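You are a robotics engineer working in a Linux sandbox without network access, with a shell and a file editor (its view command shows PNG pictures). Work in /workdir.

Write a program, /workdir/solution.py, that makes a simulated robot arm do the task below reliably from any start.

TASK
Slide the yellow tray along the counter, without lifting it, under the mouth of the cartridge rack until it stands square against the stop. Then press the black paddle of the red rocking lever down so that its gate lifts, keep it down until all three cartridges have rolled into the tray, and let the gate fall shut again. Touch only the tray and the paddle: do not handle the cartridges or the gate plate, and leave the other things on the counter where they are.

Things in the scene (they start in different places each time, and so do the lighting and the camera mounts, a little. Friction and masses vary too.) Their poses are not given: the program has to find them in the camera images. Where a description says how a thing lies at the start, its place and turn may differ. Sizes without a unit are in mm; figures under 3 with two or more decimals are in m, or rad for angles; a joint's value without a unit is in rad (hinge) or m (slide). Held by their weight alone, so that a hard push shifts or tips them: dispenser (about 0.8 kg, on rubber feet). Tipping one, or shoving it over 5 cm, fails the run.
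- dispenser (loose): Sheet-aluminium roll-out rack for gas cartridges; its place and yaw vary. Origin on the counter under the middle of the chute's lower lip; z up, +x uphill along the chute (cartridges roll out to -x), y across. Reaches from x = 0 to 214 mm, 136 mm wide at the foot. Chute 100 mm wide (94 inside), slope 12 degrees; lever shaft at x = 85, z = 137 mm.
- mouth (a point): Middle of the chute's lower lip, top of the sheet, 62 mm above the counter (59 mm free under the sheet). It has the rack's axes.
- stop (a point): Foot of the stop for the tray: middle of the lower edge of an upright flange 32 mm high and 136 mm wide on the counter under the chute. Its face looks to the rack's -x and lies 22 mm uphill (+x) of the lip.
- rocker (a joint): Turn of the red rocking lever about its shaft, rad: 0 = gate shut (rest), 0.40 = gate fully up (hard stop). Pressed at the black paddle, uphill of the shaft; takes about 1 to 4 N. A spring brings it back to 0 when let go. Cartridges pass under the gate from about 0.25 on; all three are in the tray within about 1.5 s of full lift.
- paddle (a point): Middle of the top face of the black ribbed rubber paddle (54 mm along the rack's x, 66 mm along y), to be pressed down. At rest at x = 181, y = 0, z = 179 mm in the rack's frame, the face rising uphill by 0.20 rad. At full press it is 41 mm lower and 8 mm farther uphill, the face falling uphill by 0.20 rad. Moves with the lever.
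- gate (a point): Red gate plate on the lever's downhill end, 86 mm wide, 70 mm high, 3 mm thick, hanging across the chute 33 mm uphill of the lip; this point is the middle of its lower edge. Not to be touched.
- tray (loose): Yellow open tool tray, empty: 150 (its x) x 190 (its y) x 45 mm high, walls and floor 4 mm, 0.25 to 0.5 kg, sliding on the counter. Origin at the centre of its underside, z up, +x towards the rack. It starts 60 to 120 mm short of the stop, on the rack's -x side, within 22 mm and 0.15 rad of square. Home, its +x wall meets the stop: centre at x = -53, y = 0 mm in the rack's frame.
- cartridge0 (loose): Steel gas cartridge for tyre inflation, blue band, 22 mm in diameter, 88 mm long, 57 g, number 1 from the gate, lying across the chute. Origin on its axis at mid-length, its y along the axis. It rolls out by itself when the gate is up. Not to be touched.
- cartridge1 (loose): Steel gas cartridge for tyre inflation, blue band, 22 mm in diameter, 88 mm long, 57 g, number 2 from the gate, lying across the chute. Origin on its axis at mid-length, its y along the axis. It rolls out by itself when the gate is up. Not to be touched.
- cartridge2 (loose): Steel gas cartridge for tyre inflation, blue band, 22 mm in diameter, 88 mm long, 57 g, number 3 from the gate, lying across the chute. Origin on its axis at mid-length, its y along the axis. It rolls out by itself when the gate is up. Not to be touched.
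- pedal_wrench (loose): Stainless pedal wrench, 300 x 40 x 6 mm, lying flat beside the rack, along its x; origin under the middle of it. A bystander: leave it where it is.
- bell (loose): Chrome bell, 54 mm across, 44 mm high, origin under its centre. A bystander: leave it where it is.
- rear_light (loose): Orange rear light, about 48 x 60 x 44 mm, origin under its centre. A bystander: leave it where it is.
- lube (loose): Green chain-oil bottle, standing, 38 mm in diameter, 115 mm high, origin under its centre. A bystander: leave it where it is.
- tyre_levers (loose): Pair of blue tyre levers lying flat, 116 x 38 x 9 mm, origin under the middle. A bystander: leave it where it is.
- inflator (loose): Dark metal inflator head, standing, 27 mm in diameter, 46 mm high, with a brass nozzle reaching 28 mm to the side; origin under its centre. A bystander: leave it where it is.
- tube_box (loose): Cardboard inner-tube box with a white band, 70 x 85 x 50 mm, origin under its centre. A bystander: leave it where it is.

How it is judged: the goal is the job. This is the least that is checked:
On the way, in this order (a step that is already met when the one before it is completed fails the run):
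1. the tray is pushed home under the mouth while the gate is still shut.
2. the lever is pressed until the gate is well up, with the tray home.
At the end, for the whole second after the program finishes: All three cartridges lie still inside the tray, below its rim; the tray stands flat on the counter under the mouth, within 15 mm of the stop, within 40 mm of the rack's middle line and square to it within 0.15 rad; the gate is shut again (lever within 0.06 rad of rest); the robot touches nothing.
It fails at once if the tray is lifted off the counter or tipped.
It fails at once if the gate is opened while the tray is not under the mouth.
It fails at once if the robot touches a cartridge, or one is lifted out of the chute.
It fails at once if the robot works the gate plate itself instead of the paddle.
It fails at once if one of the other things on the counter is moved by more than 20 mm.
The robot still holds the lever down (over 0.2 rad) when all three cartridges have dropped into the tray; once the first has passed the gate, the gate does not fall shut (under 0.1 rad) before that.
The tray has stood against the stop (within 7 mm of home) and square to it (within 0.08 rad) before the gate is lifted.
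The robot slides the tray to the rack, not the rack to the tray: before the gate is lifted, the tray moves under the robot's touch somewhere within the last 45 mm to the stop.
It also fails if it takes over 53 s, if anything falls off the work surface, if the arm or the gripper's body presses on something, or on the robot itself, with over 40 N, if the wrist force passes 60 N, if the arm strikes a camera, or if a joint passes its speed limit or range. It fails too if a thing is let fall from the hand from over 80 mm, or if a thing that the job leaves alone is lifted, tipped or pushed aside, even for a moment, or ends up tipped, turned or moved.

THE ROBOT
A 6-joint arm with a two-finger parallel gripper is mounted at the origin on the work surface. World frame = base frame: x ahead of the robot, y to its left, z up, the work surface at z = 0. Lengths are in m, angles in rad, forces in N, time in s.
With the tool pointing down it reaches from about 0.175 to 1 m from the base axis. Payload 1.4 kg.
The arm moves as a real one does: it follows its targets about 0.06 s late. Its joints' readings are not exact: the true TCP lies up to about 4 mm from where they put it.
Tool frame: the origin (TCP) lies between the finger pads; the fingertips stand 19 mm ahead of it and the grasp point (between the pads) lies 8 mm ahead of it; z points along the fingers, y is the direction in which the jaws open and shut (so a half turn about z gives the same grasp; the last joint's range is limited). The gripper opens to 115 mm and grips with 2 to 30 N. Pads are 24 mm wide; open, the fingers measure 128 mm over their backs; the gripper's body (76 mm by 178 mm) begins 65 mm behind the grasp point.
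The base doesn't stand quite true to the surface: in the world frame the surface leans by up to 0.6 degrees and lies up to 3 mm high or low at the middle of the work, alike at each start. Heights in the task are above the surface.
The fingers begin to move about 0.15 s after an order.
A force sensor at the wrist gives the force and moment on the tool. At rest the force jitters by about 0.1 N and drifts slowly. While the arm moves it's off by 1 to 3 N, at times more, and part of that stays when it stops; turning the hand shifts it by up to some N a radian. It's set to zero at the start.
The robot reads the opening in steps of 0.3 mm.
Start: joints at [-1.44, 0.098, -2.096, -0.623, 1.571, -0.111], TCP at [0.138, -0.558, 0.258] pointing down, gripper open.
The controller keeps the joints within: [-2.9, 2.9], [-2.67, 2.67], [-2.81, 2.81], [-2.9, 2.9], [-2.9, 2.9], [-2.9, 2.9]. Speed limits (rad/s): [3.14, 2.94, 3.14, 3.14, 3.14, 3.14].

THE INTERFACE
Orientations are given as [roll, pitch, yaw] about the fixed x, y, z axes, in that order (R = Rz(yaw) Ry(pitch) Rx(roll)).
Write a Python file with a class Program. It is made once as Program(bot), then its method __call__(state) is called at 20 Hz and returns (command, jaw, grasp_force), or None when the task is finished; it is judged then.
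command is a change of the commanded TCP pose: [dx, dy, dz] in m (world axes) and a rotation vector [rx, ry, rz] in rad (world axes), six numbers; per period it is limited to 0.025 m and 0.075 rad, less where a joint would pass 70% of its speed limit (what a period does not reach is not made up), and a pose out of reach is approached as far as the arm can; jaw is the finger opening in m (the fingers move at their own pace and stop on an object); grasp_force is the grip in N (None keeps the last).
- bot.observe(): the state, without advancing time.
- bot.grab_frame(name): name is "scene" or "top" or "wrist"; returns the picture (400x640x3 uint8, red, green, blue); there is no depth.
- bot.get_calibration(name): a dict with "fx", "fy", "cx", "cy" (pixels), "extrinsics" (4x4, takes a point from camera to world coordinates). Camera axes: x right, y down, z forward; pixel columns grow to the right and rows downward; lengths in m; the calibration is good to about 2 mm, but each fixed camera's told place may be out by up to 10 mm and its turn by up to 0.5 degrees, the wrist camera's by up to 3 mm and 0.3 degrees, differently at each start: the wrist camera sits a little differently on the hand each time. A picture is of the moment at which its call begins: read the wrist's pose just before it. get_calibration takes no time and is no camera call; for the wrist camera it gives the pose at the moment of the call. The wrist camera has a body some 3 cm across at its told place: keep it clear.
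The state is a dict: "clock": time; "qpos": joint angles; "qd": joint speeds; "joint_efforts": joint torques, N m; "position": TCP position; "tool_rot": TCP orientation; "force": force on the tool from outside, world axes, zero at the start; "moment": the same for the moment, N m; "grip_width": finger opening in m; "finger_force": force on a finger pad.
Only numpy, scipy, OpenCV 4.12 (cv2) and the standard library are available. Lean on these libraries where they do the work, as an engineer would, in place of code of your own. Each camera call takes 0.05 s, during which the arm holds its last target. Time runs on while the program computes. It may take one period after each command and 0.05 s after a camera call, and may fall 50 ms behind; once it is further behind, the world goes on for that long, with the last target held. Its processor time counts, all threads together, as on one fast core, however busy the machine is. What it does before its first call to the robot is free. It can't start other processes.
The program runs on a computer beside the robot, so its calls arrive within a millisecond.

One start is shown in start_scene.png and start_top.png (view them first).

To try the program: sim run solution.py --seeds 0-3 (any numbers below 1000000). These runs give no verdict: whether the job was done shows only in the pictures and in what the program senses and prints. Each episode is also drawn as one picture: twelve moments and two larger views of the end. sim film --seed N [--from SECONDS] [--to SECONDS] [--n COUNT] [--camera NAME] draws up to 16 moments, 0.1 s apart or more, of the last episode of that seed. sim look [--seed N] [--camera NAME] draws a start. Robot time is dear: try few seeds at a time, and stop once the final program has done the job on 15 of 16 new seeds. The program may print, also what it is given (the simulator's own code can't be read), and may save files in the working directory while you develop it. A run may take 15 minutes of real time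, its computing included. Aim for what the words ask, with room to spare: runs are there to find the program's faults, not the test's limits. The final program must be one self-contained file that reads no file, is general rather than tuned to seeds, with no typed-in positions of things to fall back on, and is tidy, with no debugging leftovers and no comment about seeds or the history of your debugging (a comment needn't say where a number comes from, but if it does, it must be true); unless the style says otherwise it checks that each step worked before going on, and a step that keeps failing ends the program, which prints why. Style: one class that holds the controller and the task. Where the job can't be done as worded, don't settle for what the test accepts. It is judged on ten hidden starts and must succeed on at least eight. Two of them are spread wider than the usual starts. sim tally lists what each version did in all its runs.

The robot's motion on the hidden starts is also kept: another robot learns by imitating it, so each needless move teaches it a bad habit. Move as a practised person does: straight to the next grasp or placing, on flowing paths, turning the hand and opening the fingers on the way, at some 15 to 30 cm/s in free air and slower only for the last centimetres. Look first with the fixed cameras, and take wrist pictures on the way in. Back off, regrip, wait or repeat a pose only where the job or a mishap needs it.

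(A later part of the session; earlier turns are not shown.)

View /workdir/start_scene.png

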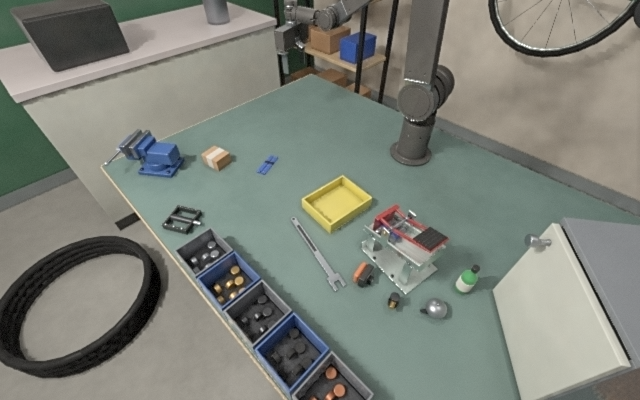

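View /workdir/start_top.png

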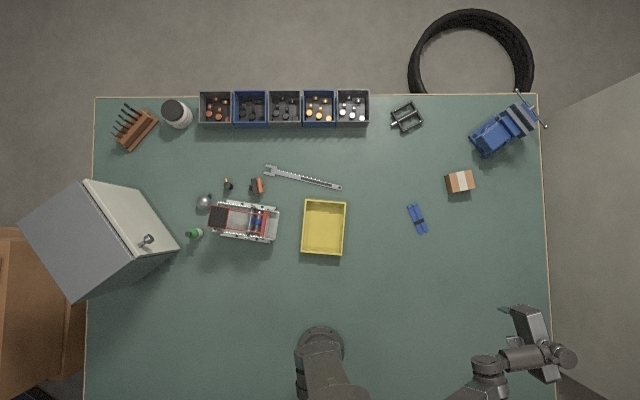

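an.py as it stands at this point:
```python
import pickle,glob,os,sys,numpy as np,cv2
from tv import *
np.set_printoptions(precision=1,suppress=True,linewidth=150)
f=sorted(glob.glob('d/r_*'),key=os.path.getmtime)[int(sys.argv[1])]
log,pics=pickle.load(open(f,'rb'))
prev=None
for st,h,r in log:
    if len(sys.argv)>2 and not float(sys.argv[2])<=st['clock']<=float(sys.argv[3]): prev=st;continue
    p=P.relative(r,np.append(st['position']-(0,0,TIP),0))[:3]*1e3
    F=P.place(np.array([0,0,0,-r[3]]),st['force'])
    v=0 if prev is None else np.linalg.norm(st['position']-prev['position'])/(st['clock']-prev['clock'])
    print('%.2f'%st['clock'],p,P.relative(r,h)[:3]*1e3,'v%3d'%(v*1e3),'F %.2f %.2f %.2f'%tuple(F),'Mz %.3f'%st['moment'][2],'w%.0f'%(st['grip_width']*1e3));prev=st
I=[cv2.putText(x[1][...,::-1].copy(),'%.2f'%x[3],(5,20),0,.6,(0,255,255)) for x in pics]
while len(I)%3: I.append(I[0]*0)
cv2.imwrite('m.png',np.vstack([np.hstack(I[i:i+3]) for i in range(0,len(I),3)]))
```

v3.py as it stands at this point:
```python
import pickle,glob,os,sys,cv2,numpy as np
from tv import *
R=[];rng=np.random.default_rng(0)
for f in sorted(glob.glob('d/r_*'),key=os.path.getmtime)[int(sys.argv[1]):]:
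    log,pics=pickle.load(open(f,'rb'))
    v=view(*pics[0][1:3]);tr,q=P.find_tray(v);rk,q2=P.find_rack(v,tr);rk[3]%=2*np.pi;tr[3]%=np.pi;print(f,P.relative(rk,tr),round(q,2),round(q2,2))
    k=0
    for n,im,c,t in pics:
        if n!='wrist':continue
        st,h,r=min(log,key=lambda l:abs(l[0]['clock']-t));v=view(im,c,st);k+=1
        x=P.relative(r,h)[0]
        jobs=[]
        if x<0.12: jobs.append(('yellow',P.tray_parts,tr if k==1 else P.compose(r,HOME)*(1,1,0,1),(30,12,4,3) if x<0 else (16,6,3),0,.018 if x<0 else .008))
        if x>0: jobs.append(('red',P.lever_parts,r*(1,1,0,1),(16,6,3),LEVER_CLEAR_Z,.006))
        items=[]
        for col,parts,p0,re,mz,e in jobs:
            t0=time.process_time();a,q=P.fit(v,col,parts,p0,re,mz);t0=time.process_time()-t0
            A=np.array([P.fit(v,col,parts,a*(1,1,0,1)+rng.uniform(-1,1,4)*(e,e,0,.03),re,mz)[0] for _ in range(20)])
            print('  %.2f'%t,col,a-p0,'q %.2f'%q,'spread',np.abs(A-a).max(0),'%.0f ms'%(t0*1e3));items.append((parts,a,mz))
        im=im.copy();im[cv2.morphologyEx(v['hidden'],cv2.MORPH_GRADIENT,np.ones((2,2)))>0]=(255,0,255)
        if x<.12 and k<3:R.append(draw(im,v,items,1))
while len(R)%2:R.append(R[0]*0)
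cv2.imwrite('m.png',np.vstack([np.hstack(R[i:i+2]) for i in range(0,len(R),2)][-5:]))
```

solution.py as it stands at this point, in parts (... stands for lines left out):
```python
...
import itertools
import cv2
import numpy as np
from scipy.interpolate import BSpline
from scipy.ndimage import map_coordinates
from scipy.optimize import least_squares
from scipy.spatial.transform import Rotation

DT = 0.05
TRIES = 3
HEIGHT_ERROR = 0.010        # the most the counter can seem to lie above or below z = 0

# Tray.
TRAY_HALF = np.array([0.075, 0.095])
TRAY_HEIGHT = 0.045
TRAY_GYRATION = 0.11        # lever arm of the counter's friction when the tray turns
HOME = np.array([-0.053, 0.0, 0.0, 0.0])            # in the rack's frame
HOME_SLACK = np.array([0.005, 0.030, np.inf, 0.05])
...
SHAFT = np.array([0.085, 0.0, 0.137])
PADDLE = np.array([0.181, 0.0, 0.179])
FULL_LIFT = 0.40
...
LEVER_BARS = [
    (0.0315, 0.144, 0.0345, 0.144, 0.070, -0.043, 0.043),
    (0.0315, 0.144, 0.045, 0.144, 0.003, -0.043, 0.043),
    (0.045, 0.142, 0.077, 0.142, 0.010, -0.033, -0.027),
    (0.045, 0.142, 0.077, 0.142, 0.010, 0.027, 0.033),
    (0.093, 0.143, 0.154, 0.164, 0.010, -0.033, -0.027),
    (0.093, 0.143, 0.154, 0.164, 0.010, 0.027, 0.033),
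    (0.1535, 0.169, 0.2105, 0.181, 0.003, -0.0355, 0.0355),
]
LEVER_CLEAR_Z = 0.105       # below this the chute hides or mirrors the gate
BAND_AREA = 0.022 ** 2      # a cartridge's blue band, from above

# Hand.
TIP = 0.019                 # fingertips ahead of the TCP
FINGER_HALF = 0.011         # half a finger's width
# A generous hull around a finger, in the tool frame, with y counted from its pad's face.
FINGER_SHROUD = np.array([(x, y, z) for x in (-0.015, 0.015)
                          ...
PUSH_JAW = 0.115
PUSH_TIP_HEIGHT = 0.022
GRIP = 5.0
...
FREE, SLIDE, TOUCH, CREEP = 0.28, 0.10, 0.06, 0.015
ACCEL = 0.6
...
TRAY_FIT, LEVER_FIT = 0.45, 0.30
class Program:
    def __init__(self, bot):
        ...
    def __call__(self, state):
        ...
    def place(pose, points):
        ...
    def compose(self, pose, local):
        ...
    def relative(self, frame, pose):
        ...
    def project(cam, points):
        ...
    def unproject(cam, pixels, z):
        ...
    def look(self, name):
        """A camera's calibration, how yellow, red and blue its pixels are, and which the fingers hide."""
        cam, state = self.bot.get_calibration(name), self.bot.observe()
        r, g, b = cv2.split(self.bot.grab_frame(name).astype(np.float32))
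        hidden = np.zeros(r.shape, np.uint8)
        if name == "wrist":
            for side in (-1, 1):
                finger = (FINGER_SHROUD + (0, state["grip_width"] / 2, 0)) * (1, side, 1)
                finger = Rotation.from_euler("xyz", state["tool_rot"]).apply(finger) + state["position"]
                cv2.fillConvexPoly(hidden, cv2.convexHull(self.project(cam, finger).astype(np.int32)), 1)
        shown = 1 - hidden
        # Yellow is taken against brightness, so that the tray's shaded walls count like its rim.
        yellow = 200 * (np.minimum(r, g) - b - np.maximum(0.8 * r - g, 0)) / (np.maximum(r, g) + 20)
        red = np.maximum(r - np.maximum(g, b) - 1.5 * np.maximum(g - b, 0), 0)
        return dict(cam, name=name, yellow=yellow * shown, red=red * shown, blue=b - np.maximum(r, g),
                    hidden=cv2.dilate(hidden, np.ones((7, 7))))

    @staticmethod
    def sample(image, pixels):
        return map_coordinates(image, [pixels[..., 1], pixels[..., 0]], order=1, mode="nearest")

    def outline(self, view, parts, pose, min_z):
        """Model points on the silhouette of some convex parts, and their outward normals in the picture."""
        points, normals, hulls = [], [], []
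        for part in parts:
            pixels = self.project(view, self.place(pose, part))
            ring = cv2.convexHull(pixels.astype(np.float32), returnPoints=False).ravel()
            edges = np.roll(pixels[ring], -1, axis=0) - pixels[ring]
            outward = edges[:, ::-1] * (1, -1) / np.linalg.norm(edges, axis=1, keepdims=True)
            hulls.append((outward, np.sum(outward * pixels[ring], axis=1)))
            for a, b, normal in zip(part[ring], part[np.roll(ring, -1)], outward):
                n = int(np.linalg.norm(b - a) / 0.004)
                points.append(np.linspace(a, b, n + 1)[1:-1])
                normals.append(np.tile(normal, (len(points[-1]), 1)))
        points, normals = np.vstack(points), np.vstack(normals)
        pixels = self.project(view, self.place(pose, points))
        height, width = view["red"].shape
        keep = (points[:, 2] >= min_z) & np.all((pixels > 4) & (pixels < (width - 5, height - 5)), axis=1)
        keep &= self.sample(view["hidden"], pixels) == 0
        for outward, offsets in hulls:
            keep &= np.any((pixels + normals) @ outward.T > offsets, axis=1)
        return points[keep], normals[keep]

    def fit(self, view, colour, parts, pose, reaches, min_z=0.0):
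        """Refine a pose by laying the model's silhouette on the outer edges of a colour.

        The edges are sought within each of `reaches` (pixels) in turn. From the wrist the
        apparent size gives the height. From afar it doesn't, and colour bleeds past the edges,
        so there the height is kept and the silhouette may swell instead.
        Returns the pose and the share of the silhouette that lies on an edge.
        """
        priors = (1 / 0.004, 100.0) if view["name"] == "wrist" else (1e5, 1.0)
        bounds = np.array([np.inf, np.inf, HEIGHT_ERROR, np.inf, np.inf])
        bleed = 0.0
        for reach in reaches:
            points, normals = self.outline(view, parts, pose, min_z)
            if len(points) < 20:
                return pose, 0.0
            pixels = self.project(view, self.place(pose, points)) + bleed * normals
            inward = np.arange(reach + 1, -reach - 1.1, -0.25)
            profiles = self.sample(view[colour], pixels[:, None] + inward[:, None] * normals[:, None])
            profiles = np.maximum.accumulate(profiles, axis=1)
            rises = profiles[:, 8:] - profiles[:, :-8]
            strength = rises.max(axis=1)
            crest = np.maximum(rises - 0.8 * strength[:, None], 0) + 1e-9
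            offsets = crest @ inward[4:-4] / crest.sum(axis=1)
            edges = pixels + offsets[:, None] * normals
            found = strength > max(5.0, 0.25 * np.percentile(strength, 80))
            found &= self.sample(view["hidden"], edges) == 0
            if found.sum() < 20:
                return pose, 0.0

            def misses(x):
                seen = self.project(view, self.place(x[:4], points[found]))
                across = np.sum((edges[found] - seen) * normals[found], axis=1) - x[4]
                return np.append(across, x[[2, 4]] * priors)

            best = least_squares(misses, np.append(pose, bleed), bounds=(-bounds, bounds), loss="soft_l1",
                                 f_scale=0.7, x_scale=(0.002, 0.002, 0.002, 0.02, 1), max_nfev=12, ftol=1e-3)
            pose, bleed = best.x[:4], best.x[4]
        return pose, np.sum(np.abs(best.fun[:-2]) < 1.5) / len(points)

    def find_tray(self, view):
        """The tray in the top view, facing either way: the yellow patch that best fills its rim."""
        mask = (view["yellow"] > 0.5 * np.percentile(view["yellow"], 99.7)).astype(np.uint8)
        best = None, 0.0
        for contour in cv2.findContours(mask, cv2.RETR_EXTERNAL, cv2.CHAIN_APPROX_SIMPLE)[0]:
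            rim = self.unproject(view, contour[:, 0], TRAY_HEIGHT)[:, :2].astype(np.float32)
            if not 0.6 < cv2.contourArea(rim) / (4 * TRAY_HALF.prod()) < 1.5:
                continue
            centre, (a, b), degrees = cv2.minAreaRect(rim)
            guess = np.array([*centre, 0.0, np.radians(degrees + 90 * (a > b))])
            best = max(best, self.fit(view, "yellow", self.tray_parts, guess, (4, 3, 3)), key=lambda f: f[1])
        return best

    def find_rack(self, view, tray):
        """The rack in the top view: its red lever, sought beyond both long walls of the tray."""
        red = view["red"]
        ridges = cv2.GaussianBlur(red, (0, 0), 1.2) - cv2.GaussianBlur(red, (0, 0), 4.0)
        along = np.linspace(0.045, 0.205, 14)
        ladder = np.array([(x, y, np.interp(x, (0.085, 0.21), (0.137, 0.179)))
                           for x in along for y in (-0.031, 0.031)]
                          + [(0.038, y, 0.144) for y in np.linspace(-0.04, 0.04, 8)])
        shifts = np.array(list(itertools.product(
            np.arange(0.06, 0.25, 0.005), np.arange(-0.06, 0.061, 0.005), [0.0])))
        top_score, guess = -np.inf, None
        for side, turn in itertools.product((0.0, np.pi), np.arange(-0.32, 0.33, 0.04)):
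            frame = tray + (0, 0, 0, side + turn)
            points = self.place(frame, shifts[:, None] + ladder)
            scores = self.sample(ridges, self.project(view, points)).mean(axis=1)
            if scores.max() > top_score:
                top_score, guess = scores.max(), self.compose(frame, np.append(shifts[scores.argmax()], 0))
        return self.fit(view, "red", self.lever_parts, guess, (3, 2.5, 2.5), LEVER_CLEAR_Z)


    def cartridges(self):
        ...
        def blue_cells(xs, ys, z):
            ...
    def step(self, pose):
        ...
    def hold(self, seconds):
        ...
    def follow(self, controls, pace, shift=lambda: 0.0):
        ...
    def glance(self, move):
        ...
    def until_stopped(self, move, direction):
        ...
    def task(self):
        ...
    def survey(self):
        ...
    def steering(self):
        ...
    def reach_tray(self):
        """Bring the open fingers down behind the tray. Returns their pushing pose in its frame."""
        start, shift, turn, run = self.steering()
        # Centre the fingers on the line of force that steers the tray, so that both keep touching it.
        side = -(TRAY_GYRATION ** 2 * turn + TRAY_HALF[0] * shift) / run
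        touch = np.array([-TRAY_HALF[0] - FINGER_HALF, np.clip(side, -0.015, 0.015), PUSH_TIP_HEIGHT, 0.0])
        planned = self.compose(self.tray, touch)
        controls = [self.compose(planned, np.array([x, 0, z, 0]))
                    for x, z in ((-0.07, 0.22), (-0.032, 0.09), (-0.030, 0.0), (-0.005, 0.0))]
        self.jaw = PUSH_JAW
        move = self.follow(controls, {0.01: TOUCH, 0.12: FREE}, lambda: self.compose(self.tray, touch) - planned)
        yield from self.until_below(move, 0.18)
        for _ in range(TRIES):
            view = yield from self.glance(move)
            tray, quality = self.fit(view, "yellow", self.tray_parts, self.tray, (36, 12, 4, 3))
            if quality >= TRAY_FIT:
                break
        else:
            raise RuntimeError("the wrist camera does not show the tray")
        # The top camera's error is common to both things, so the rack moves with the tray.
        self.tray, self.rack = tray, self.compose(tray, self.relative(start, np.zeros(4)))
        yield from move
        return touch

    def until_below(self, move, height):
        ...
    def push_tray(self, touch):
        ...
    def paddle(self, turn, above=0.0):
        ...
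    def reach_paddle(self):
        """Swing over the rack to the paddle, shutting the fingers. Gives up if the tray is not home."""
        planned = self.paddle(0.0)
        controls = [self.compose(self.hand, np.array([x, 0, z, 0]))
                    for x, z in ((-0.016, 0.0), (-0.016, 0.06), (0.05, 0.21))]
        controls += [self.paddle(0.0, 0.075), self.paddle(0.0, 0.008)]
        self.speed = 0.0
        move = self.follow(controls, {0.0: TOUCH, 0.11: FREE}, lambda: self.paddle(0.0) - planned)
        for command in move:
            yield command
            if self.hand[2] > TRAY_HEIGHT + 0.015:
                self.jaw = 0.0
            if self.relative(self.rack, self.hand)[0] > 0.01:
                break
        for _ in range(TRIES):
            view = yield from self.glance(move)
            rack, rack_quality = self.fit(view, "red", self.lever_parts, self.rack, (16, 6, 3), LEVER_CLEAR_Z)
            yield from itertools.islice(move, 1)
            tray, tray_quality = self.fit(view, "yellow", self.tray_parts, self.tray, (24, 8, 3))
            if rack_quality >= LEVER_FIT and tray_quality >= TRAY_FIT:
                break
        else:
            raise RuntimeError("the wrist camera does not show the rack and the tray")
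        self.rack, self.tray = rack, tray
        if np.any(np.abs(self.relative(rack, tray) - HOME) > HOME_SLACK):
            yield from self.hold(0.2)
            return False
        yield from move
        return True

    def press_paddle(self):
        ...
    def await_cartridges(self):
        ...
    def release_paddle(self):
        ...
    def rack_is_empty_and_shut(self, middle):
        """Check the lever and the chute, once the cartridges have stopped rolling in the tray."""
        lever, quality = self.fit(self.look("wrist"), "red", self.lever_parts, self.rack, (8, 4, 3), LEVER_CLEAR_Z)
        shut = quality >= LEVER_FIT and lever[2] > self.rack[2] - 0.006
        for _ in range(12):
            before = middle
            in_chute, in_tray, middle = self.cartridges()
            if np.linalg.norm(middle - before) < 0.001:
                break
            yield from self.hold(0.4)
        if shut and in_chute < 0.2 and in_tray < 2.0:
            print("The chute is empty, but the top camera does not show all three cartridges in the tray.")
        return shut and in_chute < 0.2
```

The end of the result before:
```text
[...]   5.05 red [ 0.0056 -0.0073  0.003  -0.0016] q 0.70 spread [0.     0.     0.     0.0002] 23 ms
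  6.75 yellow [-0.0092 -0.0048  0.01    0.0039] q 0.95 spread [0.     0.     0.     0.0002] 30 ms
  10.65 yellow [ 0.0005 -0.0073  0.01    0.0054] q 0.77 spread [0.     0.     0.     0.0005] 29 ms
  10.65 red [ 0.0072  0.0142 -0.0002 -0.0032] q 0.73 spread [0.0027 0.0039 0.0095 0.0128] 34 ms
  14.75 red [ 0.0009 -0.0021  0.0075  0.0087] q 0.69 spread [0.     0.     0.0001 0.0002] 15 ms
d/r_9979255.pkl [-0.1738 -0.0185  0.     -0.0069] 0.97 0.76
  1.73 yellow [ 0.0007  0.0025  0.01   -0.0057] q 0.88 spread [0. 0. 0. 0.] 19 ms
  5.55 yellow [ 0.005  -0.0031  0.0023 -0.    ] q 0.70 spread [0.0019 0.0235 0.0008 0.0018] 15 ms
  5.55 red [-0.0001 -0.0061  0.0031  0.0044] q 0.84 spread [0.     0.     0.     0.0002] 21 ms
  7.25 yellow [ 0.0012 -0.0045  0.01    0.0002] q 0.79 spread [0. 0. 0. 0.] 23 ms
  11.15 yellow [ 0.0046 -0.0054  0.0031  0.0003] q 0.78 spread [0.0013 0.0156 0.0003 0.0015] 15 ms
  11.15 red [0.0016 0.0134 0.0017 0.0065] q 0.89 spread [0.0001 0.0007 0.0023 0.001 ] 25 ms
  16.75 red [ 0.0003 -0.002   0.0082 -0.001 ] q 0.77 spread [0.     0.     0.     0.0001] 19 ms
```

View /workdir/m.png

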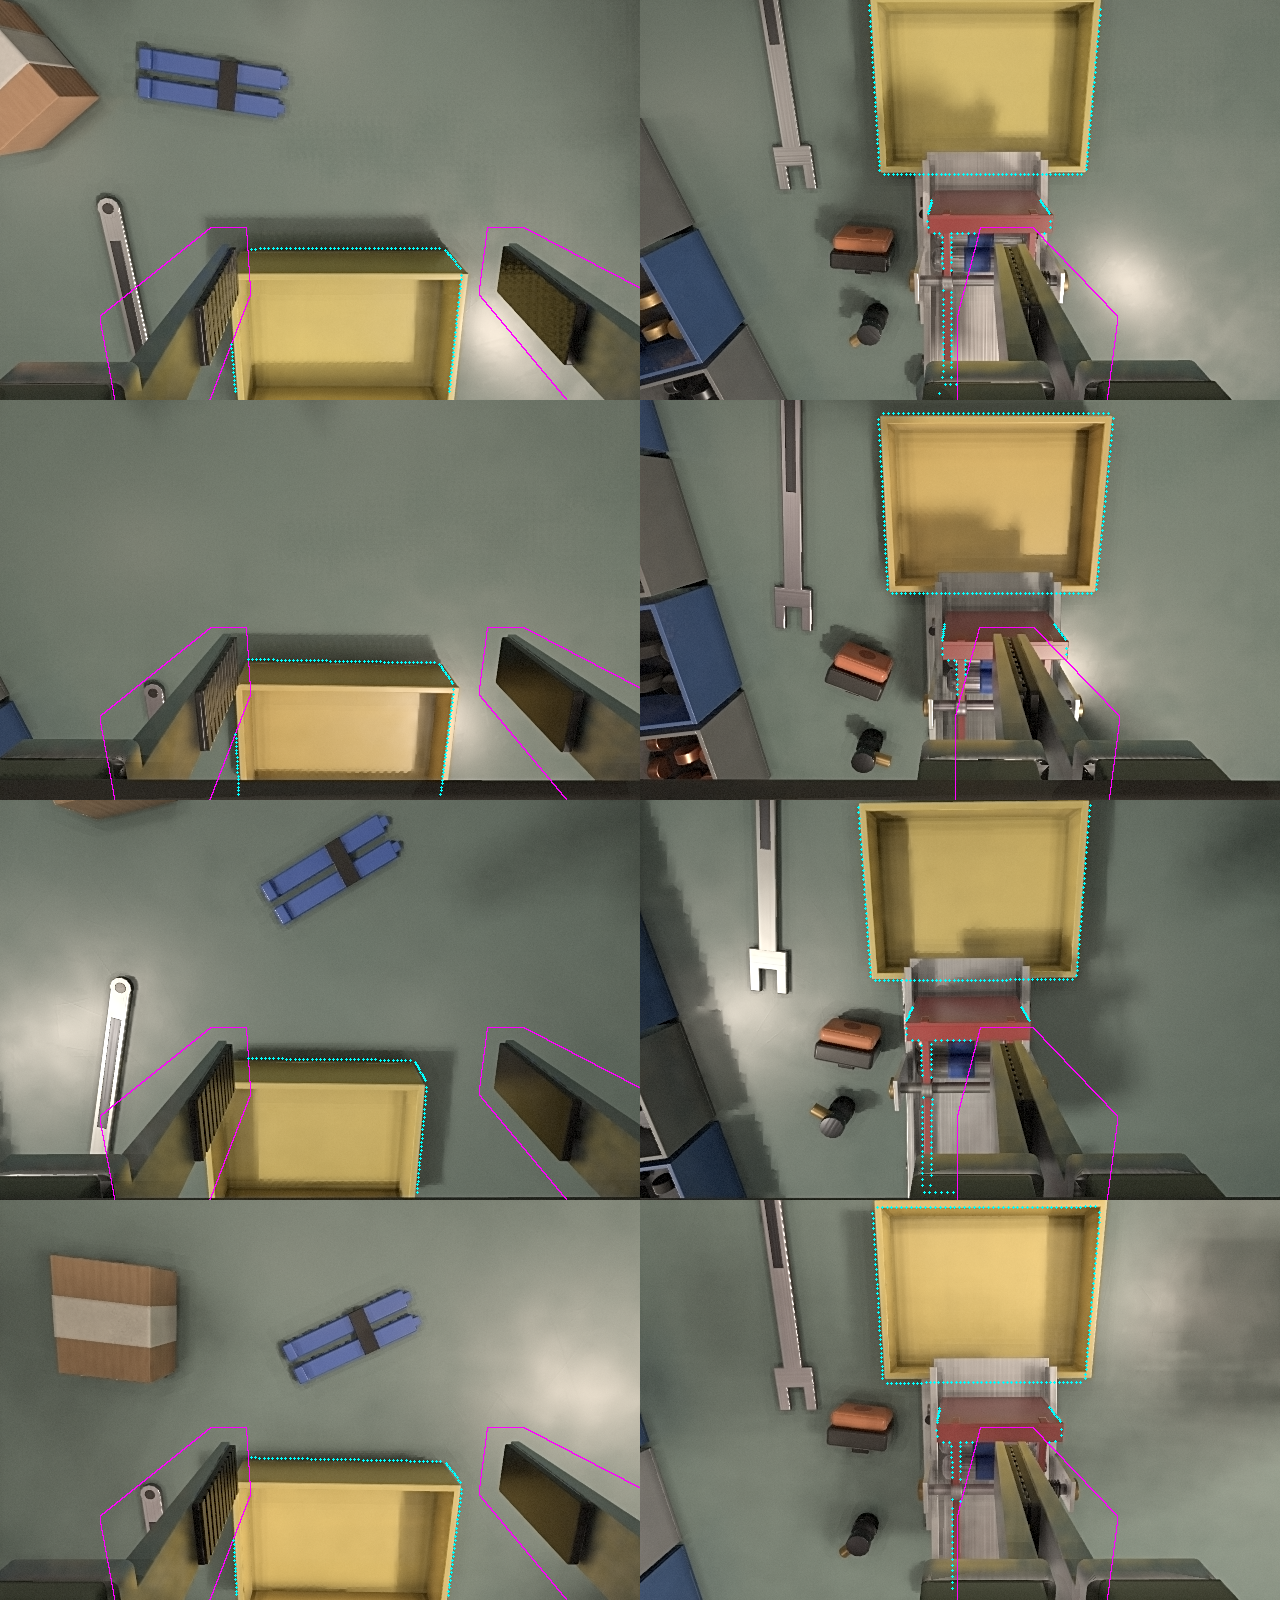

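```bash
cd /workdir; python3 - <<'E'
s=open('solution.py').read()
def rep(a,b,n=1):
    global s
    assert s.count(a)>=1,a
    s=s.replace(a,b)
rep('''        # Yellow is taken against brightness, so that the tray's shaded walls count like its rim.
        yellow = 200 * (np.minimum(r, g) - b - np.maximum(0.8 * r - g, 0)) / (np.maximum(r, g) + 20)
        red = np.maximum(r - np.maximum(g, b) - 1.5 * np.maximum(g - b, 0), 0)
        return dict(cam, name=name, yellow=yellow * shown, red=red * shown, blue=b - np.maximum(r, g),
                    hidden=cv2.dilate(hidden, np.ones((7, 7))))
''','''        yellow = shown * (np.minimum(r, g) - b - np.maximum(r - g - 30, 0))
        red = shown * np.maximum(r - np.maximum(g, b) - 1.5 * np.maximum(g - b, 0), 0)
        return dict(cam, name=name, yellow=yellow, yellow_tint=200 * yellow / (np.maximum(r, g) + 20),
                    red=red, blue=b - np.maximum(r, g), hidden=cv2.dilate(hidden, np.ones((7, 7))))
''')
rep("def outline(self, view, parts, pose, min_z):","def outline(self, view, parts, pose, usable):")
rep("keep = (points[:, 2] >= min_z) & np.all","keep = usable(points) & np.all")
rep("reaches, min_z=0.0):","reaches, usable=lambda points: True):")
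rep("self.outline(view, parts, pose, min_z)","self.outline(view, parts, pose, usable)")
rep('''        The edges are sought within each of `reaches` (pixels) in turn. From the wrist the
        apparent size gives the height. From afar it doesn't, and colour bleeds past the edges,
        so there the height is kept and the silhouette may swell instead.
''','''        The edges are sought within each of `reaches` (pixels) in turn, at the model points that
        are `usable`. From the wrist the apparent size gives the height. From afar it doesn't, and
        colour bleeds past the edges, so there the height is kept and the silhouette may swell.
''')
rep('''    def find_tray(''','''    def fit_lever(self, view, rack, reaches=(16, 6, 3)):
        """The rack's pose from its lever at rest, leaving out what the chute hides or mirrors."""
        return self.fit(view, "red", self.lever_parts, rack, reaches, lambda p: p[:, 2] > CHUTE_TOP)

    def fit_tray(self, view, tray):
        """The tray's pose in a wrist picture, leaving out the stretch of wall the chute may hide."""
        def usable(p):
            return (p[:, 0] < 0) | (np.abs(p[:, 1]) > CHUTE_COVER)

        # The wide search uses the tint, in which a shaded wall counts like the rim above it.
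        tray, _ = self.fit(view, "yellow_tint", self.tray_parts, tray, (32, 10), usable)
        return self.fit(view, "yellow", self.tray_parts, tray, (6, 3), usable)

    def find_tray(''')
rep('''LEVER_CLEAR_Z = 0.105       # below this the chute hides or mirrors the gate
''','''CHUTE_TOP = 0.105
CHUTE_COVER = 0.070         # half the width that the chute hides from above
''')
rep('self.fit(view, "red", self.lever_parts, guess, (3, 2.5, 2.5), LEVER_CLEAR_Z)','self.fit_lever(view, guess, (3, 2.5, 2.5))')
rep('self.fit(view, "yellow", self.tray_parts, self.tray, (36, 12, 4, 3))','self.fit_tray(view, self.tray)')
rep('self.fit(view, "red", self.lever_parts, self.rack, (16, 6, 3), LEVER_CLEAR_Z)','self.fit_lever(view, self.rack)')
rep('self.fit(view, "yellow", self.tray_parts, self.tray, (24, 8, 3))','self.fit_tray(view, self.tray)')
rep('self.fit(self.look("wrist"), "red", self.lever_parts, self.rack, (8, 4, 3), LEVER_CLEAR_Z)','self.fit_lever(self.look("wrist"), self.rack)')
rep("HEIGHT_ERROR = 0.010 ","HEIGHT_ERROR = 0.012 ")
open('solution.py','w').write(s)

s=open('v3.py').read()
a=s.index("        if x<0.12: jobs");b=s.index("        im=im.copy()")
s=s[:a]+'''        if x<0.12: jobs.append((P.fit_tray,P.tray_parts,tr if k==1 else P.compose(r,HOME)*(1,1,0,1),lambda p:True,.018 if x<-.1 else .008))
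        if x>-.1: jobs.append((P.fit_lever,P.lever_parts,r*(1,1,0,1),lambda p:p[:,2]>.105,.006))
        items=[]
        for fn,parts,p0,mz,e in jobs:
            t0=time.process_time();a,q=fn(v,p0);t0=time.process_time()-t0
            A=np.array([fn(v,a*(1,1,0,1)+rng.uniform(-1,1,4)*(e,e,0,.03))[0] for _ in range(20)])
            print('  %.2f'%t,fn.__name__,a-p0,'q %.2f'%q,'spread',np.abs(A-a).max(0),'%.0f ms'%(t0*1e3));items.append((parts,a,mz))
'''+s[b:]
open('v3.py','w').write(s)
E
export OMP_NUM_THREADS=1;python3 v3.py 0
```

View /workdir/m.png

```text
d/r_9953699.pkl [-0.1222  0.0021  0.     -0.0242] 1.0 0.9
  1.81 fit_tray [-0.0036 -0.0013  0.0064  0.0139] q 1.00 spread [0. 0. 0. 0.] 18 ms
  5.41 fit_tray [-0.0003 -0.0013  0.0085  0.0026] q 1.00 spread [0. 0. 0. 0.] 29 ms
  5.41 fit_lever [0.0006 0.0009 0.0004 0.0015] q 0.77 spread [0.0007 0.001  0.0031 0.002 ] 33 ms
  9.51 fit_lever [ 0.0036 -0.0002 -0.0078  0.0349] q 0.35 spread [0.0033 0.0014 0.0059 0.0305] 21 ms
  10.71 fit_lever [ 0.0001 -0.0016  0.0073  0.0016] q 0.70 spread [0.     0.     0.     0.0002] 21 ms
d/r_10035150.pkl [-0.1476  0.0019  0.     -0.1359] 1.0 0.94
  2.48 fit_tray [ 0.0011 -0.0043  0.005   0.0086] q 0.92 spread [0. 0. 0. 0.] 28 ms
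  6.88 fit_tray [ 0.0009  0.0046  0.0063 -0.0012] q 1.00 spread [0. 0. 0. 0.] 43 ms
  6.88 fit_lever [-0.0002  0.0057  0.0012  0.0017] q 0.94 spread [0.     0.0001 0.0001 0.0012] 22 ms
  12.23 fit_lever [-0.0008 -0.0021  0.0063 -0.005 ] q 0.59 spread [0.     0.0001 0.0001 0.0003] 30 ms
d/r_9882980.pkl [-0.1108  0.0163  0.      0.1311] 1.0 0.9
  1.90 fit_tray [0.0005 0.002  0.0058 0.0041] q 1.00 spread [0.0001 0.0001 0.0002 0.    ] 43 ms
  5.05 fit_tray [-0.0005 -0.0079  0.0084  0.0094] q 1.00 spread [0. 0. 0. 0.] 36 ms
  5.05 fit_lever [ 0.0056 -0.0073  0.003  -0.0016] q 0.70 spread [0.     0.     0.     0.0002] 36 ms
  6.75 fit_tray [-0.0083 -0.0021  0.0081  0.0081] q 1.00 spread [0. 0. 0. 0.] 57 ms
  10.65 fit_tray [0.0033 0.0126 0.0079 0.0034] q 1.00 spread [0. 0. 0. 0.] 39 ms
  10.65 fit_lever [ 0.0072  0.0142 -0.0002 -0.0032] q 0.73 spread [0.0028 0.0041 0.01   0.0134] 39 ms
  14.75 fit_lever [ 0.0009 -0.0021  0.0075  0.0087] q 0.69 spread [0.0001 0.0001 0.0001 0.0004] 23 ms
d/r_9979255.pkl [-0.1739 -0.0156  0.     -0.0074] 1.0 0.76
  1.73 fit_tray [0.0036 0.0051 0.0079 0.0006] q 1.00 spread [0. 0. 0. 0.] 40 ms
  5.55 fit_tray [ 0.0015 -0.0084  0.009   0.0017] q 1.00 spread [0. 0. 0. 0.] 44 ms
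  5.55 fit_lever [-0.0001 -0.0061  0.0031  0.0044] q 0.84 spread [0.     0.     0.     0.0002] 33 ms
  7.25 fit_tray [ 0.0003 -0.0029  0.0082  0.0047] q 1.00 spread [0.     0.     0.     0.0001] 41 ms
  11.15 fit_tray [0.003  0.0126 0.0086 0.0019] q 1.00 spread [0. 0. 0. 0.] 44 ms
  11.15 fit_lever [0.0015 0.0133 0.0017 0.0051] q 0.85 spread [0.     0.0008 0.0024 0.0013] 40 ms
  16.75 fit_lever [ 0.0003 -0.002   0.0082 -0.001 ] q 0.77 spread [0.     0.     0.     0.0001] 31 ms
```

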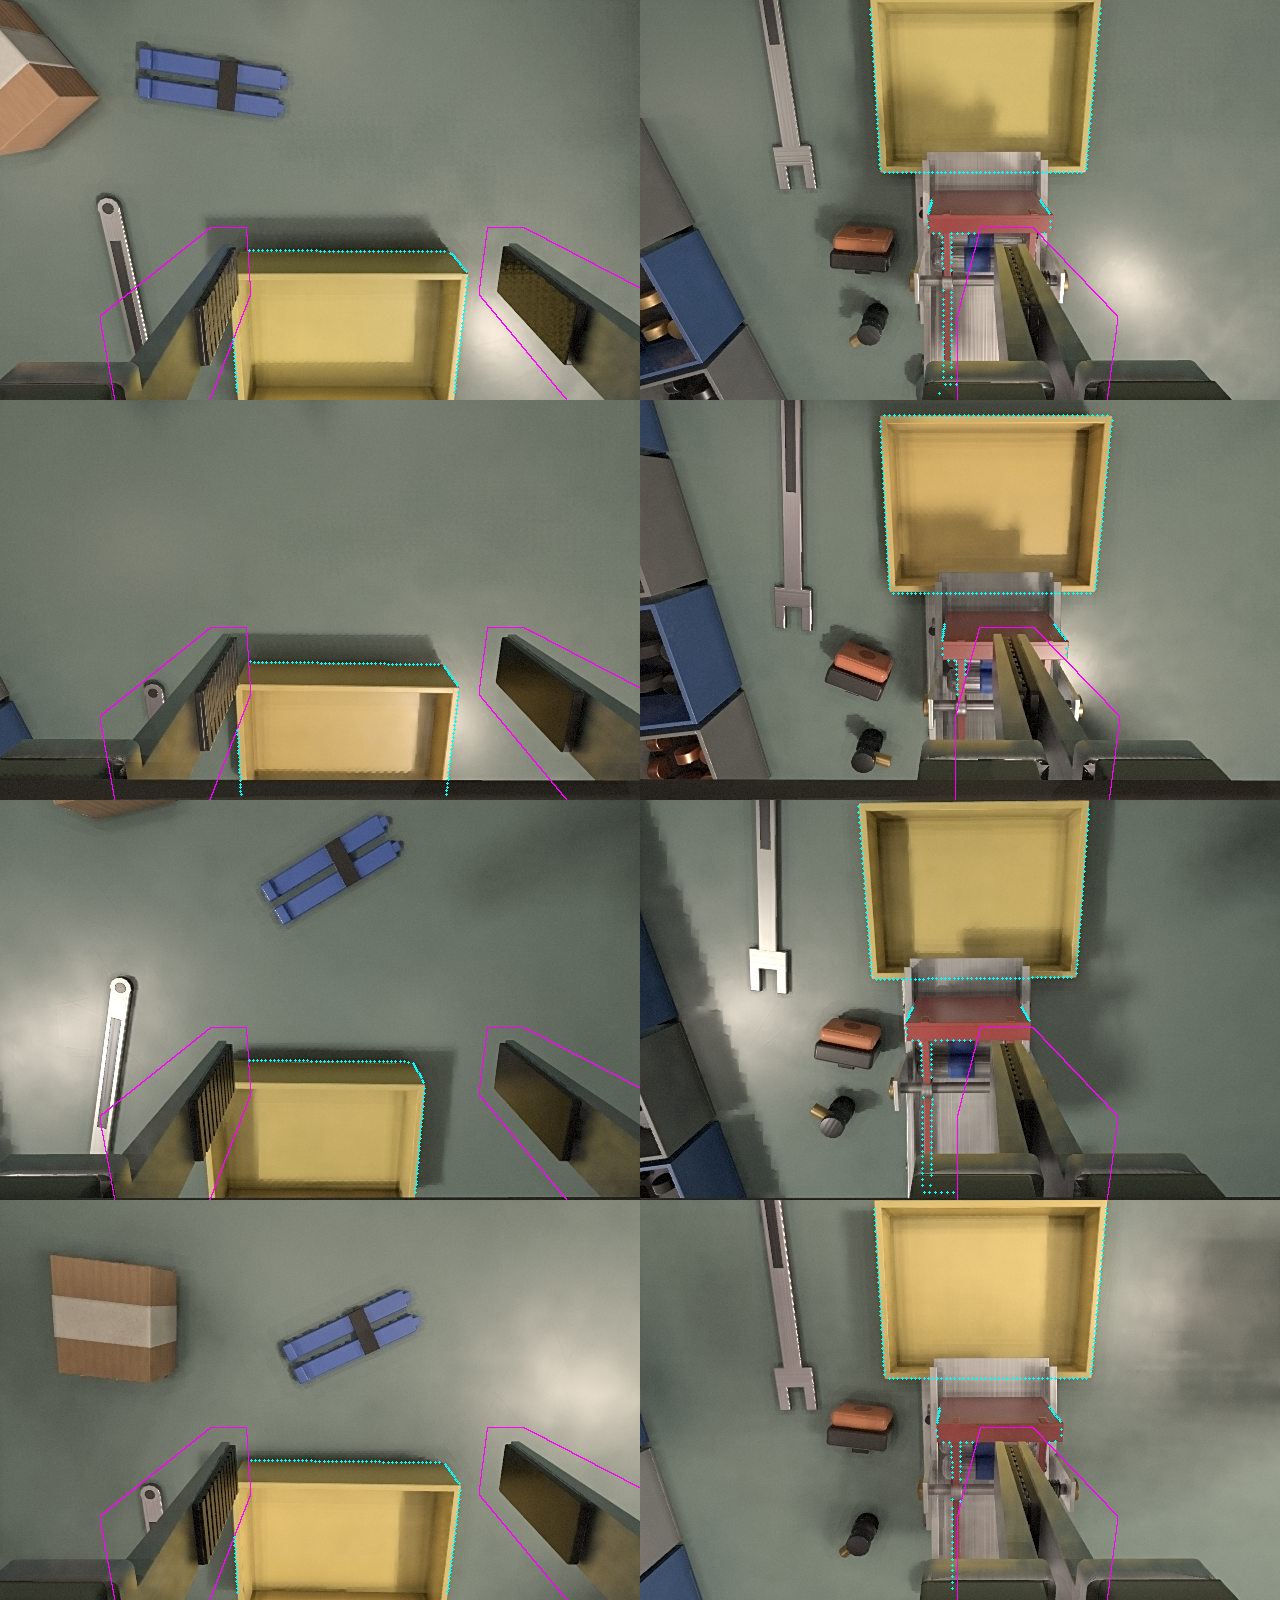

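```bash
cd /workdir; python3 an.py -3 2.3 5.9;python3 an.py -3 7.6 9.3; echo; python3 an.py -2 2.8 3.9
```

```text
2.33 [-342.5   36.4  199.5] [-319.    23.1  186.3] v279 F -0.36 0.31 0.11 Mz -0.006 w115
2.38 [-330.9   30.1  194.8] [-308.2   17.6  179.3] v278 F -0.62 -0.12 0.64 Mz 0.004 w115
2.43 [-319.6   24.2  189.3] [-293.6   10.6  165.9] v278 F -0.96 0.22 0.16 Mz 0.001 w115
2.48 [-308.4   18.1  182.7] [-282.8    6.1  148.7] v286 F -1.58 0.12 0.82 Mz -0.004 w115
2.58 [-286.1   12.7  159.4] [-275.3    6.8  131.9] v272 F -0.52 -0.09 0.32 Mz 0.001 w115
2.63 [-279.9    8.5  150.7] [-273.2    5.8  119.1] v230 F 1.00 -0.22 1.85 Mz -0.011 w115
2.68 [-274.9    5.   138.9] [-271.5    5.2  106.7] v265 F 0.95 -1.28 1.67 Mz -0.005 w115
2.73 [-272.1    4.3  124.7] [-270.1    4.7   95.5] v289 F 0.76 -0.55 0.15 Mz -0.009 w115
2.78 [-270.5    4.6  110.6] [-268.7    4.3   85.3] v284 F 0.27 -0.91 0.13 Mz -0.005 w115
2.83 [-269.3    5.1   97.6] [-267.5    3.9   76. ] v260 F -0.27 -0.51 -0.43 Mz -0.002 w115
2.88 [-268.1    5.3   86.3] [-266.2    3.6   67.7] v226 F -0.25 -0.23 -0.71 Mz -0.004 w115
2.93 [-267.     5.1   76.7] [-264.9    3.3   60.2] v194 F -0.40 -1.10 -0.40 Mz -0.002 w115
2.98 [-265.9    4.7   68.3] [-263.5    3.    53.4] v169 F -0.56 -1.00 0.37 Mz -0.012 w115
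3.03 [-264.6    4.6   60.7] [-262.     2.8   47.4] v153 F -0.32 -0.92 -0.24 Mz -0.009 w115
3.08 [-263.2    4.5   53.9] [-260.3    2.5   42. ] v138 F 0.01 0.02 -0.36 Mz 0.000 w115
3.13 [-261.7    4.3   47.8] [-258.5    2.2   37.3] v124 F -0.61 -0.24 0.10 Mz -0.009 w115
3.18 [-260.2    3.9   42.5] [-256.5    1.9   33.2] v110 F -0.47 -0.46 0.32 Mz -0.013 w115
3.23 [-258.4    3.5   37.8] [-254.3    1.6   29.8] v100 F -0.17 -0.64 0.31 Mz -0.012 w115
3.28 [-256.5    3.    33.8] [-251.9    1.2   27. ] v 90 F -0.19 0.05 0.38 Mz -0.003 w115
3.33 [-254.4    2.5   30.4] [-249.4    0.8   24.8] v 81 F -0.37 0.01 0.43 Mz -0.002 w115
3.38 [-252.     1.9   27.6] [-246.8    0.4   23.4] v 74 F -0.08 -0.23 0.13 Mz -0.008 w115
3.43 [-249.5    1.3   25.4] [-243.9    0.    22.4] v 67 F -0.34 0.08 -0.22 Mz -0.017 w115
3.48 [-246.9    0.7   23.9] [-241.    -0.4   22. ] v 61 F -0.31 0.29 -0.22 Mz -0.013 w115
3.53 [-244.1    0.2   23. ] [-236.6   -1.1   22. ] v 59 F -0.20 -0.14 -0.34 Mz -0.009 w115
3.58 [-241.1   -0.3   22.6] [-231.6   -1.8   22. ] v 61 F -0.58 -0.15 -0.35 Mz -0.013 w115
3.63 [-237.2   -1.1   22.8] [-226.7   -2.6   22. ] v 80 F -0.31 0.15 -0.44 Mz -0.001 w115
3.68 [-232.4   -2.2   23.3] [-221.8   -3.4   22. ] v 97 F 1.13 -0.55 -0.14 Mz -0.101 w115
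3.73 [-227.4   -3.1   23.6] [-216.8   -4.2   22. ] v102 F -0.47 -0.74 -0.91 Mz -0.015 w115
3.78 [-222.2   -3.9   23.6] [-211.9   -5.    22. ] v105 F -0.75 -0.53 -0.71 Mz -0.012 w115
3.83 [-217.1   -4.8   23.6] [-206.9   -5.8   22. ] v103 F -1.32 -0.53 0.17 Mz -0.009 w115
3.88 [-212.2   -5.7   23.6] [-202.    -6.6   22. ] v101 F -0.98 -0.57 0.67 Mz -0.010 w115
3.93 [-207.2   -6.4   23.4] [-197.1   -7.4   22. ] v100 F -1.62 0.02 1.24 Mz -0.006 w115
3.98 [-202.3   -7.1   23.1] [-192.1   -8.2   22. ] v 99 F -0.84 -0.79 1.16 Mz -0.012 w115
4.03 [-197.3   -7.7   22.9] [-187.2   -9.    22. ] v 99 F -1.28 -0.84 1.30 Mz -0.012 w115
4.08 [-192.4   -8.4   22.8] [-182.3   -9.8   22. ] v 99 F -0.96 -0.70 1.03 Mz -0.006 w115
4.13 [-187.5   -9.1   22.7] [-177.3  -10.5   22. ] v 99 F -0.68 0.18 0.67 Mz -0.006 w115
4.18 [-182.6   -9.8   22.6] [-172.4  -11.3   22. ] v 98 F -1.07 -0.40 1.04 Mz 0.001 w115
4.23 [-177.6  -10.6   22.5] [-167.6  -12.1   22. ] v 99 F -1.05 -0.44 1.35 Mz -0.007 w115
4.28 [-172.7  -11.3   22.5] [-163.6  -12.7   22. ] v 99 F -0.99 -0.17 1.35 Mz -0.002 w115
4.33 [-168.   -12.1   22.5] [-160.1  -13.2   22. ] v 96 F -0.63 -0.46 1.54 Mz -0.004 w115
4.38 [-163.6  -12.8   22.5] [-157.1  -13.7   22. ] v 87 F -0.91 -0.67 1.36 Mz -0.004 w115
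4.43 [-160.   -13.4   22.5] [-154.5  -14.    22. ] v 73 F -0.46 -0.66 1.21 Mz -0.002 w115
4.48 [-157.   -13.9   22.5] [-152.2  -14.3   22. ] v 61 F -0.47 -0.10 0.86 Mz 0.007 w115
4.53 [-154.4  -14.1   22.5] [-150.3  -14.5   22. ] v 51 F -1.00 0.07 0.96 Mz 0.005 w115
4.58 [-152.3  -14.3   22.4] [-148.7  -14.6   22. ] v 42 F -0.93 -0.41 1.15 Mz -0.006 w115
4.63 [-150.5  -14.5   22.4] [-147.3  -14.7   22. ] v 36 F -0.85 -0.57 0.88 Mz 0.007 w115
4.68 [-148.9  -14.6   22.4] [-146.1  -14.8   22. ] v 31 F -0.89 -0.35 0.75 Mz 0.006 w115
4.73 [-147.5  -14.7   22.4] [-145.   -14.8   22. ] v 27 F -0.60 -0.17 0.93 Mz -0.003 w115
4.78 [-146.3  -14.7   22.4] [-144.1  -14.9   22. ] v 23 F -1.15 0.00 0.82 Mz 0.005 w115
4.83 [-145.3  -14.8   22.5] [-143.4  -14.9   22. ] v 21 F -0.93 -0.12 0.69 Mz 0.014 w115
4.88 [-144.4  -14.8   22.5] [-142.6  -14.9   22. ] v 16 F -0.72 0.09 0.64 Mz 0.016 w115
4.93 [-143.6  -14.8   22.4] [-141.9  -14.9   22. ] v 16 F -0.92 0.05 0.75 Mz 0.009 w115
4.98 [-142.9  -14.9   22.4] [-141.1  -14.9   22. ] v 14 F -1.00 0.01 0.85 Mz 0.005 w115
5.03 [-142.1  -14.9   22.4] [-140.4  -15.    22. ] v 15 F -0.73 -0.19 0.88 Mz 0.008 w115
5.08 [-141.4  -14.9   22.5] [-139.6  -15.    22. ] v 14 F -0.62 -0.17 0.82 Mz 0.011 w115
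5.13 [-140.6  -14.9   22.4] [-138.9  -15.    22. ] v 15 F -0.96 -0.31 0.93 Mz 0.009 w115
5.18 [-139.8  -15.    22.5] [-138.1  -15.    22. ] v 16 F -1.07 -0.33 1.09 Mz 0.009 w115
5.23 [-139.1  -15.    22.5] [-137.4  -15.    22. ] v 15 F -1.01 -0.29 0.95 Mz 0.005 w115
5.28 [-138.3  -15.    22.4] [-136.6  -15.    22. ] v 15 F -1.04 -0.35 0.93 Mz 0.001 w115
5.33 [-137.5  -15.    22.5] [-135.9  -15.    22. ] v 15 F -0.99 -0.35 0.65 Mz 0.005 w115
5.38 [-136.8  -15.    22.5] [-135.1  -15.    22. ] v 14 F -0.89 -0.34 0.71 Mz 0.000 w115
5.43 [-136.   -15.    22.5] [-134.4  -15.    22. ] v 15 F -1.09 -0.32 0.76 Mz 0.004 w115
5.48 [-135.3  -15.    22.5] [-133.6  -15.    22. ] v 14 F -1.18 -0.35 0.62 Mz -0.003 w115
5.53 [-134.5  -15.    22.5] [-132.9  -15.    22. ] v 14 F -1.16 -0.41 0.63 Mz -0.000 w115
5.58 [-134.3  -15.    22.5] [-134.4  -15.    22.1] v  5 F -5.57 0.63 3.15 Mz 0.005 w115
5.63 [-133.9  -15.1   22.5] [-137.2  -15.    22.9] v  6 F -4.68 -0.15 1.34 Mz 0.036 w115
5.68 [-134.   -15.1   22.5] [-140.8  -15.    25.6] v  1 F -1.21 0.02 0.72 Mz -0.082 w115
5.73 [-135.6  -15.    22.5] [-143.6  -15.    30.9] v 32 F 0.69 -0.58 -0.25 Mz -0.021 w115
5.78 [-138.8  -14.4   23.6] [-145.2  -15.    38.2] v 69 F 0.13 -0.46 -0.42 Mz -0.006 w115
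5.83 [-142.3  -13.3   26.9] [-145.6  -15.    47.2] v 98 F -0.59 -0.09 -0.54 Mz -0.004 w115
5.88 [-144.7  -12.7   33.2] [-144.8  -15.    57.7] v135 F -0.73 0.10 -0.68 Mz -0.011 w115
7.63 [173.7  -0.3 210.4] [178.9  -0.1 200.5] v126 F 0.13 -0.14 -0.04 Mz -0.008 w0
7.68 [176.4  -0.  205.3] [180.   -0.1 196.2] v115 F 0.25 0.28 -0.21 Mz -0.005 w0
7.73 [178.2  -0.  200.6] [180.6  -0.  192.3] v100 F 0.36 -0.35 -0.35 Mz -0.017 w0
7.78 [179.5  -0.2 196.6] [180.9  -0.  188.8] v 84 F 0.10 -0.33 0.04 Mz -0.007 w0
7.83 [180.2  -0.3 192.8] [181.   -0.  185.8] v 75 F 0.05 -0.08 -0.32 Mz -0.004 w0
7.88 [180.4  -0.3 189.4] [181.2  -0.  182.8] v 68 F -0.07 -0.69 0.06 Mz 0.002 w0
7.93 [180.4  -0.2 186.3] [181.6  -0.  179.8] v 62 F -0.13 -0.53 -0.20 Mz -0.003 w0
7.98 [180.6  -0.3 183.7] [182.2  -0.  176.9] v 52 F 0.43 -0.23 0.69 Mz 0.000 w0
8.03 [181.1  -0.3 181.2] [182.9  -0.  174. ] v 51 F 0.84 -0.15 0.72 Mz -0.009 w0
8.08 [181.8  -0.4 178.6] [183.8  -0.  171.1] v 53 F 0.50 -0.16 1.01 Mz 0.001 w0
8.13 [182.7  -0.4 175.8] [184.8   0.  168.3] v 58 F 0.80 0.02 1.06 Mz 0.002 w0
8.18 [183.6  -0.4 172.8] [185.7   0.  165.4] v 62 F 0.41 -0.34 0.96 Mz -0.012 w0
8.23 [184.6  -0.3 169.6] [186.4   0.  162.5] v 65 F 0.51 -0.81 0.72 Mz -0.007 w0
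8.28 [185.4  -0.3 166.5] [187.1  -0.  159.7] v 65 F -0.07 -0.74 0.74 Mz -0.010 w0
8.33 [186.2  -0.3 163.4] [187.7   0.  157.2] v 63 F -0.49 -0.76 1.03 Mz -0.003 w0
8.38 [186.8  -0.3 160.4] [188.1  -0.  154.9] v 61 F -0.57 -0.45 0.76 Mz -0.013 w0
8.43 [187.4  -0.3 157.6] [188.4   0.  153. ] v 56 F -0.50 -0.76 1.37 Mz -0.002 w0
8.48 [187.8  -0.2 155.2] [188.6   0.  151.3] v 48 F -0.40 -0.76 1.50 Mz 0.002 w0
8.53 [188.1  -0.2 153.2] [188.8   0.  149.8] v 40 F -0.48 -0.75 1.48 Mz 0.015 w0
8.58 [188.4  -0.2 151.6] [188.9   0.  148.5] v 32 F -0.34 -0.96 1.64 Mz -0.002 w0
8.63 [188.6  -0.2 150.2] [189.1   0.  147.3] v 27 F -0.35 -0.54 1.69 Mz -0.008 w0
8.68 [188.8  -0.2 149.1] [189.2  -0.  146.3] v 23 F -0.43 -0.59 1.61 Mz -0.004 w0
8.73 [189.   -0.1 148.1] [189.2   0.  145.5] v 20 F -0.66 -0.73 1.75 Mz -0.004 w0
8.78 [189.1  -0.1 147.1] [189.3  -0.  144.7] v 18 F -0.11 -0.47 2.01 Mz -0.004 w0
8.83 [189.2  -0.1 146.3] [189.3   0.  143.9] v 17 F -0.01 -0.38 2.09 Mz -0.006 w0
8.88 [189.3  -0.1 145.5] [189.4  -0.  143.2] v 15 F -0.12 -0.22 2.18 Mz -0.008 w0
8.93 [189.4  -0.1 144.8] [189.4   0.  142.4] v 15 F -0.31 -0.25 2.20 Mz -0.002 w0
8.98 [189.5  -0.2 144.2] [189.4   0.  143.9] v 11 F -1.48 1.01 5.12 Mz -0.026 w0
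9.03 [189.5  -0.2 143.8] [189.4   0.  143.9] v  8 F -2.43 2.14 7.51 Mz -0.032 w0
9.08 [189.6  -0.2 143.9] [189.4   0.  143.9] v  2 F -2.08 1.72 6.61 Mz -0.017 w0
9.13 [189.5  -0.2 144.1] [189.4   0.  143.9] v  4 F -1.45 0.99 5.50 Mz -0.024 w0
9.18 [189.5  -0.2 144.1] [189.4   0.  143.9] v  0 F -1.44 0.90 5.39 Mz -0.013 w0
9.23 [189.5  -0.2 144.1] [189.4   0.  143.9] v  0 F -1.46 0.94 5.40 Mz -0.011 w0
9.28 [189.5  -0.2 144.1] [189.4   0.  143.9] v  0 F -1.45 0.90 5.36 Mz -0.006 w0

2.80 [-215.2   17.2   27.4] [-209.2   18.4   23. ] v 68 F -1.75 -0.19 1.46 Mz -0.016 w115
2.85 [-212.5   17.5   25.3] [-206.3   18.8   22.2] v 67 F -1.48 -0.49 1.19 Mz -0.033 w115
2.90 [-209.7   18.    23.9] [-203.3   19.2   22. ] v 62 F -1.68 0.05 1.02 Mz -0.020 w115
2.95 [-206.8   18.4   23.1] [-198.8   19.6   22. ] v 61 F -1.79 -0.33 1.43 Mz -0.029 w115
3.00 [-203.6   18.9   22.8] [-193.8   19.5   22. ] v 64 F -2.50 -0.29 1.78 Mz -0.007 w115
3.05 [-199.6   19.4   22.5] [-188.8   19.    22. ] v 81 F -1.92 -0.03 1.34 Mz 0.031 w115
3.10 [-194.6   19.7   22.4] [-183.8   18.5   22. ] v 99 F -1.93 0.20 0.64 Mz 0.038 w115
3.15 [-189.4   19.6   22.3] [-178.9   18.    22. ] v104 F -1.65 0.03 0.96 Mz 0.054 w115
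3.20 [-184.2   19.2   22.4] [-173.9   17.5   22. ] v105 F -1.64 0.09 0.26 Mz 0.042 w115
3.25 [-179.1   18.6   22.4] [-168.9   17.    22. ] v102 F -1.62 0.33 -0.32 Mz 0.041 w115
3.30 [-174.1   18.    22.4] [-164.7   16.6   22. ] v100 F -1.63 0.29 0.32 Mz 0.033 w115
3.35 [-169.1   17.5   22.4] [-161.    16.2   22. ] v 99 F -1.06 0.23 0.48 Mz 0.030 w115
3.40 [-164.6   17.    22.4] [-157.8   15.9   22. ] v 90 F -1.15 0.61 0.98 Mz 0.029 w115
3.45 [-161.    16.7   22.4] [-155.1   15.6   22. ] v 72 F -5.13 1.49 1.72 Mz -0.117 w115
3.50 [-158.1   16.4   22.4] [-152.8   15.4   22. ] v 59 F -3.91 1.36 0.33 Mz -0.085 w115
3.55 [-155.4   16.1   22.4] [-150.8   15.3   22. ] v 53 F -3.67 1.22 0.20 Mz -0.113 w115
3.60 [-153.2   15.9   22.4] [-149.1   15.2   22. ] v 44 F -4.51 1.69 0.15 Mz 0.307 w115
3.65 [-151.2   15.8   22.4] [-147.6   15.1   22. ] v 40 F -4.74 1.29 0.03 Mz 0.307 w115
3.70 [-149.5   15.6   22.4] [-149.1   15.1   22.1] v 33 F -5.18 1.23 -0.02 Mz 0.283 w115
3.75 [-148.2   15.5   22.4] [-152.    15.1   22.9] v 27 F -3.72 1.10 -0.18 Mz 0.156 w115
3.80 [-148.1   15.5   22.4] [-155.5   15.1   25.6] v  1 F -0.33 0.64 -0.54 Mz 0.030 w115
3.85 [-149.9   15.6   22.8] [-158.4   15.1   30.9] v 36 F 0.21 0.06 -0.09 Mz 0.002 w115
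3.90 [-153.1   16.4   23.9] [-159.9   15.1   38.2] v 69 F -0.34 0.47 -0.41 Mz -0.002 w115
```

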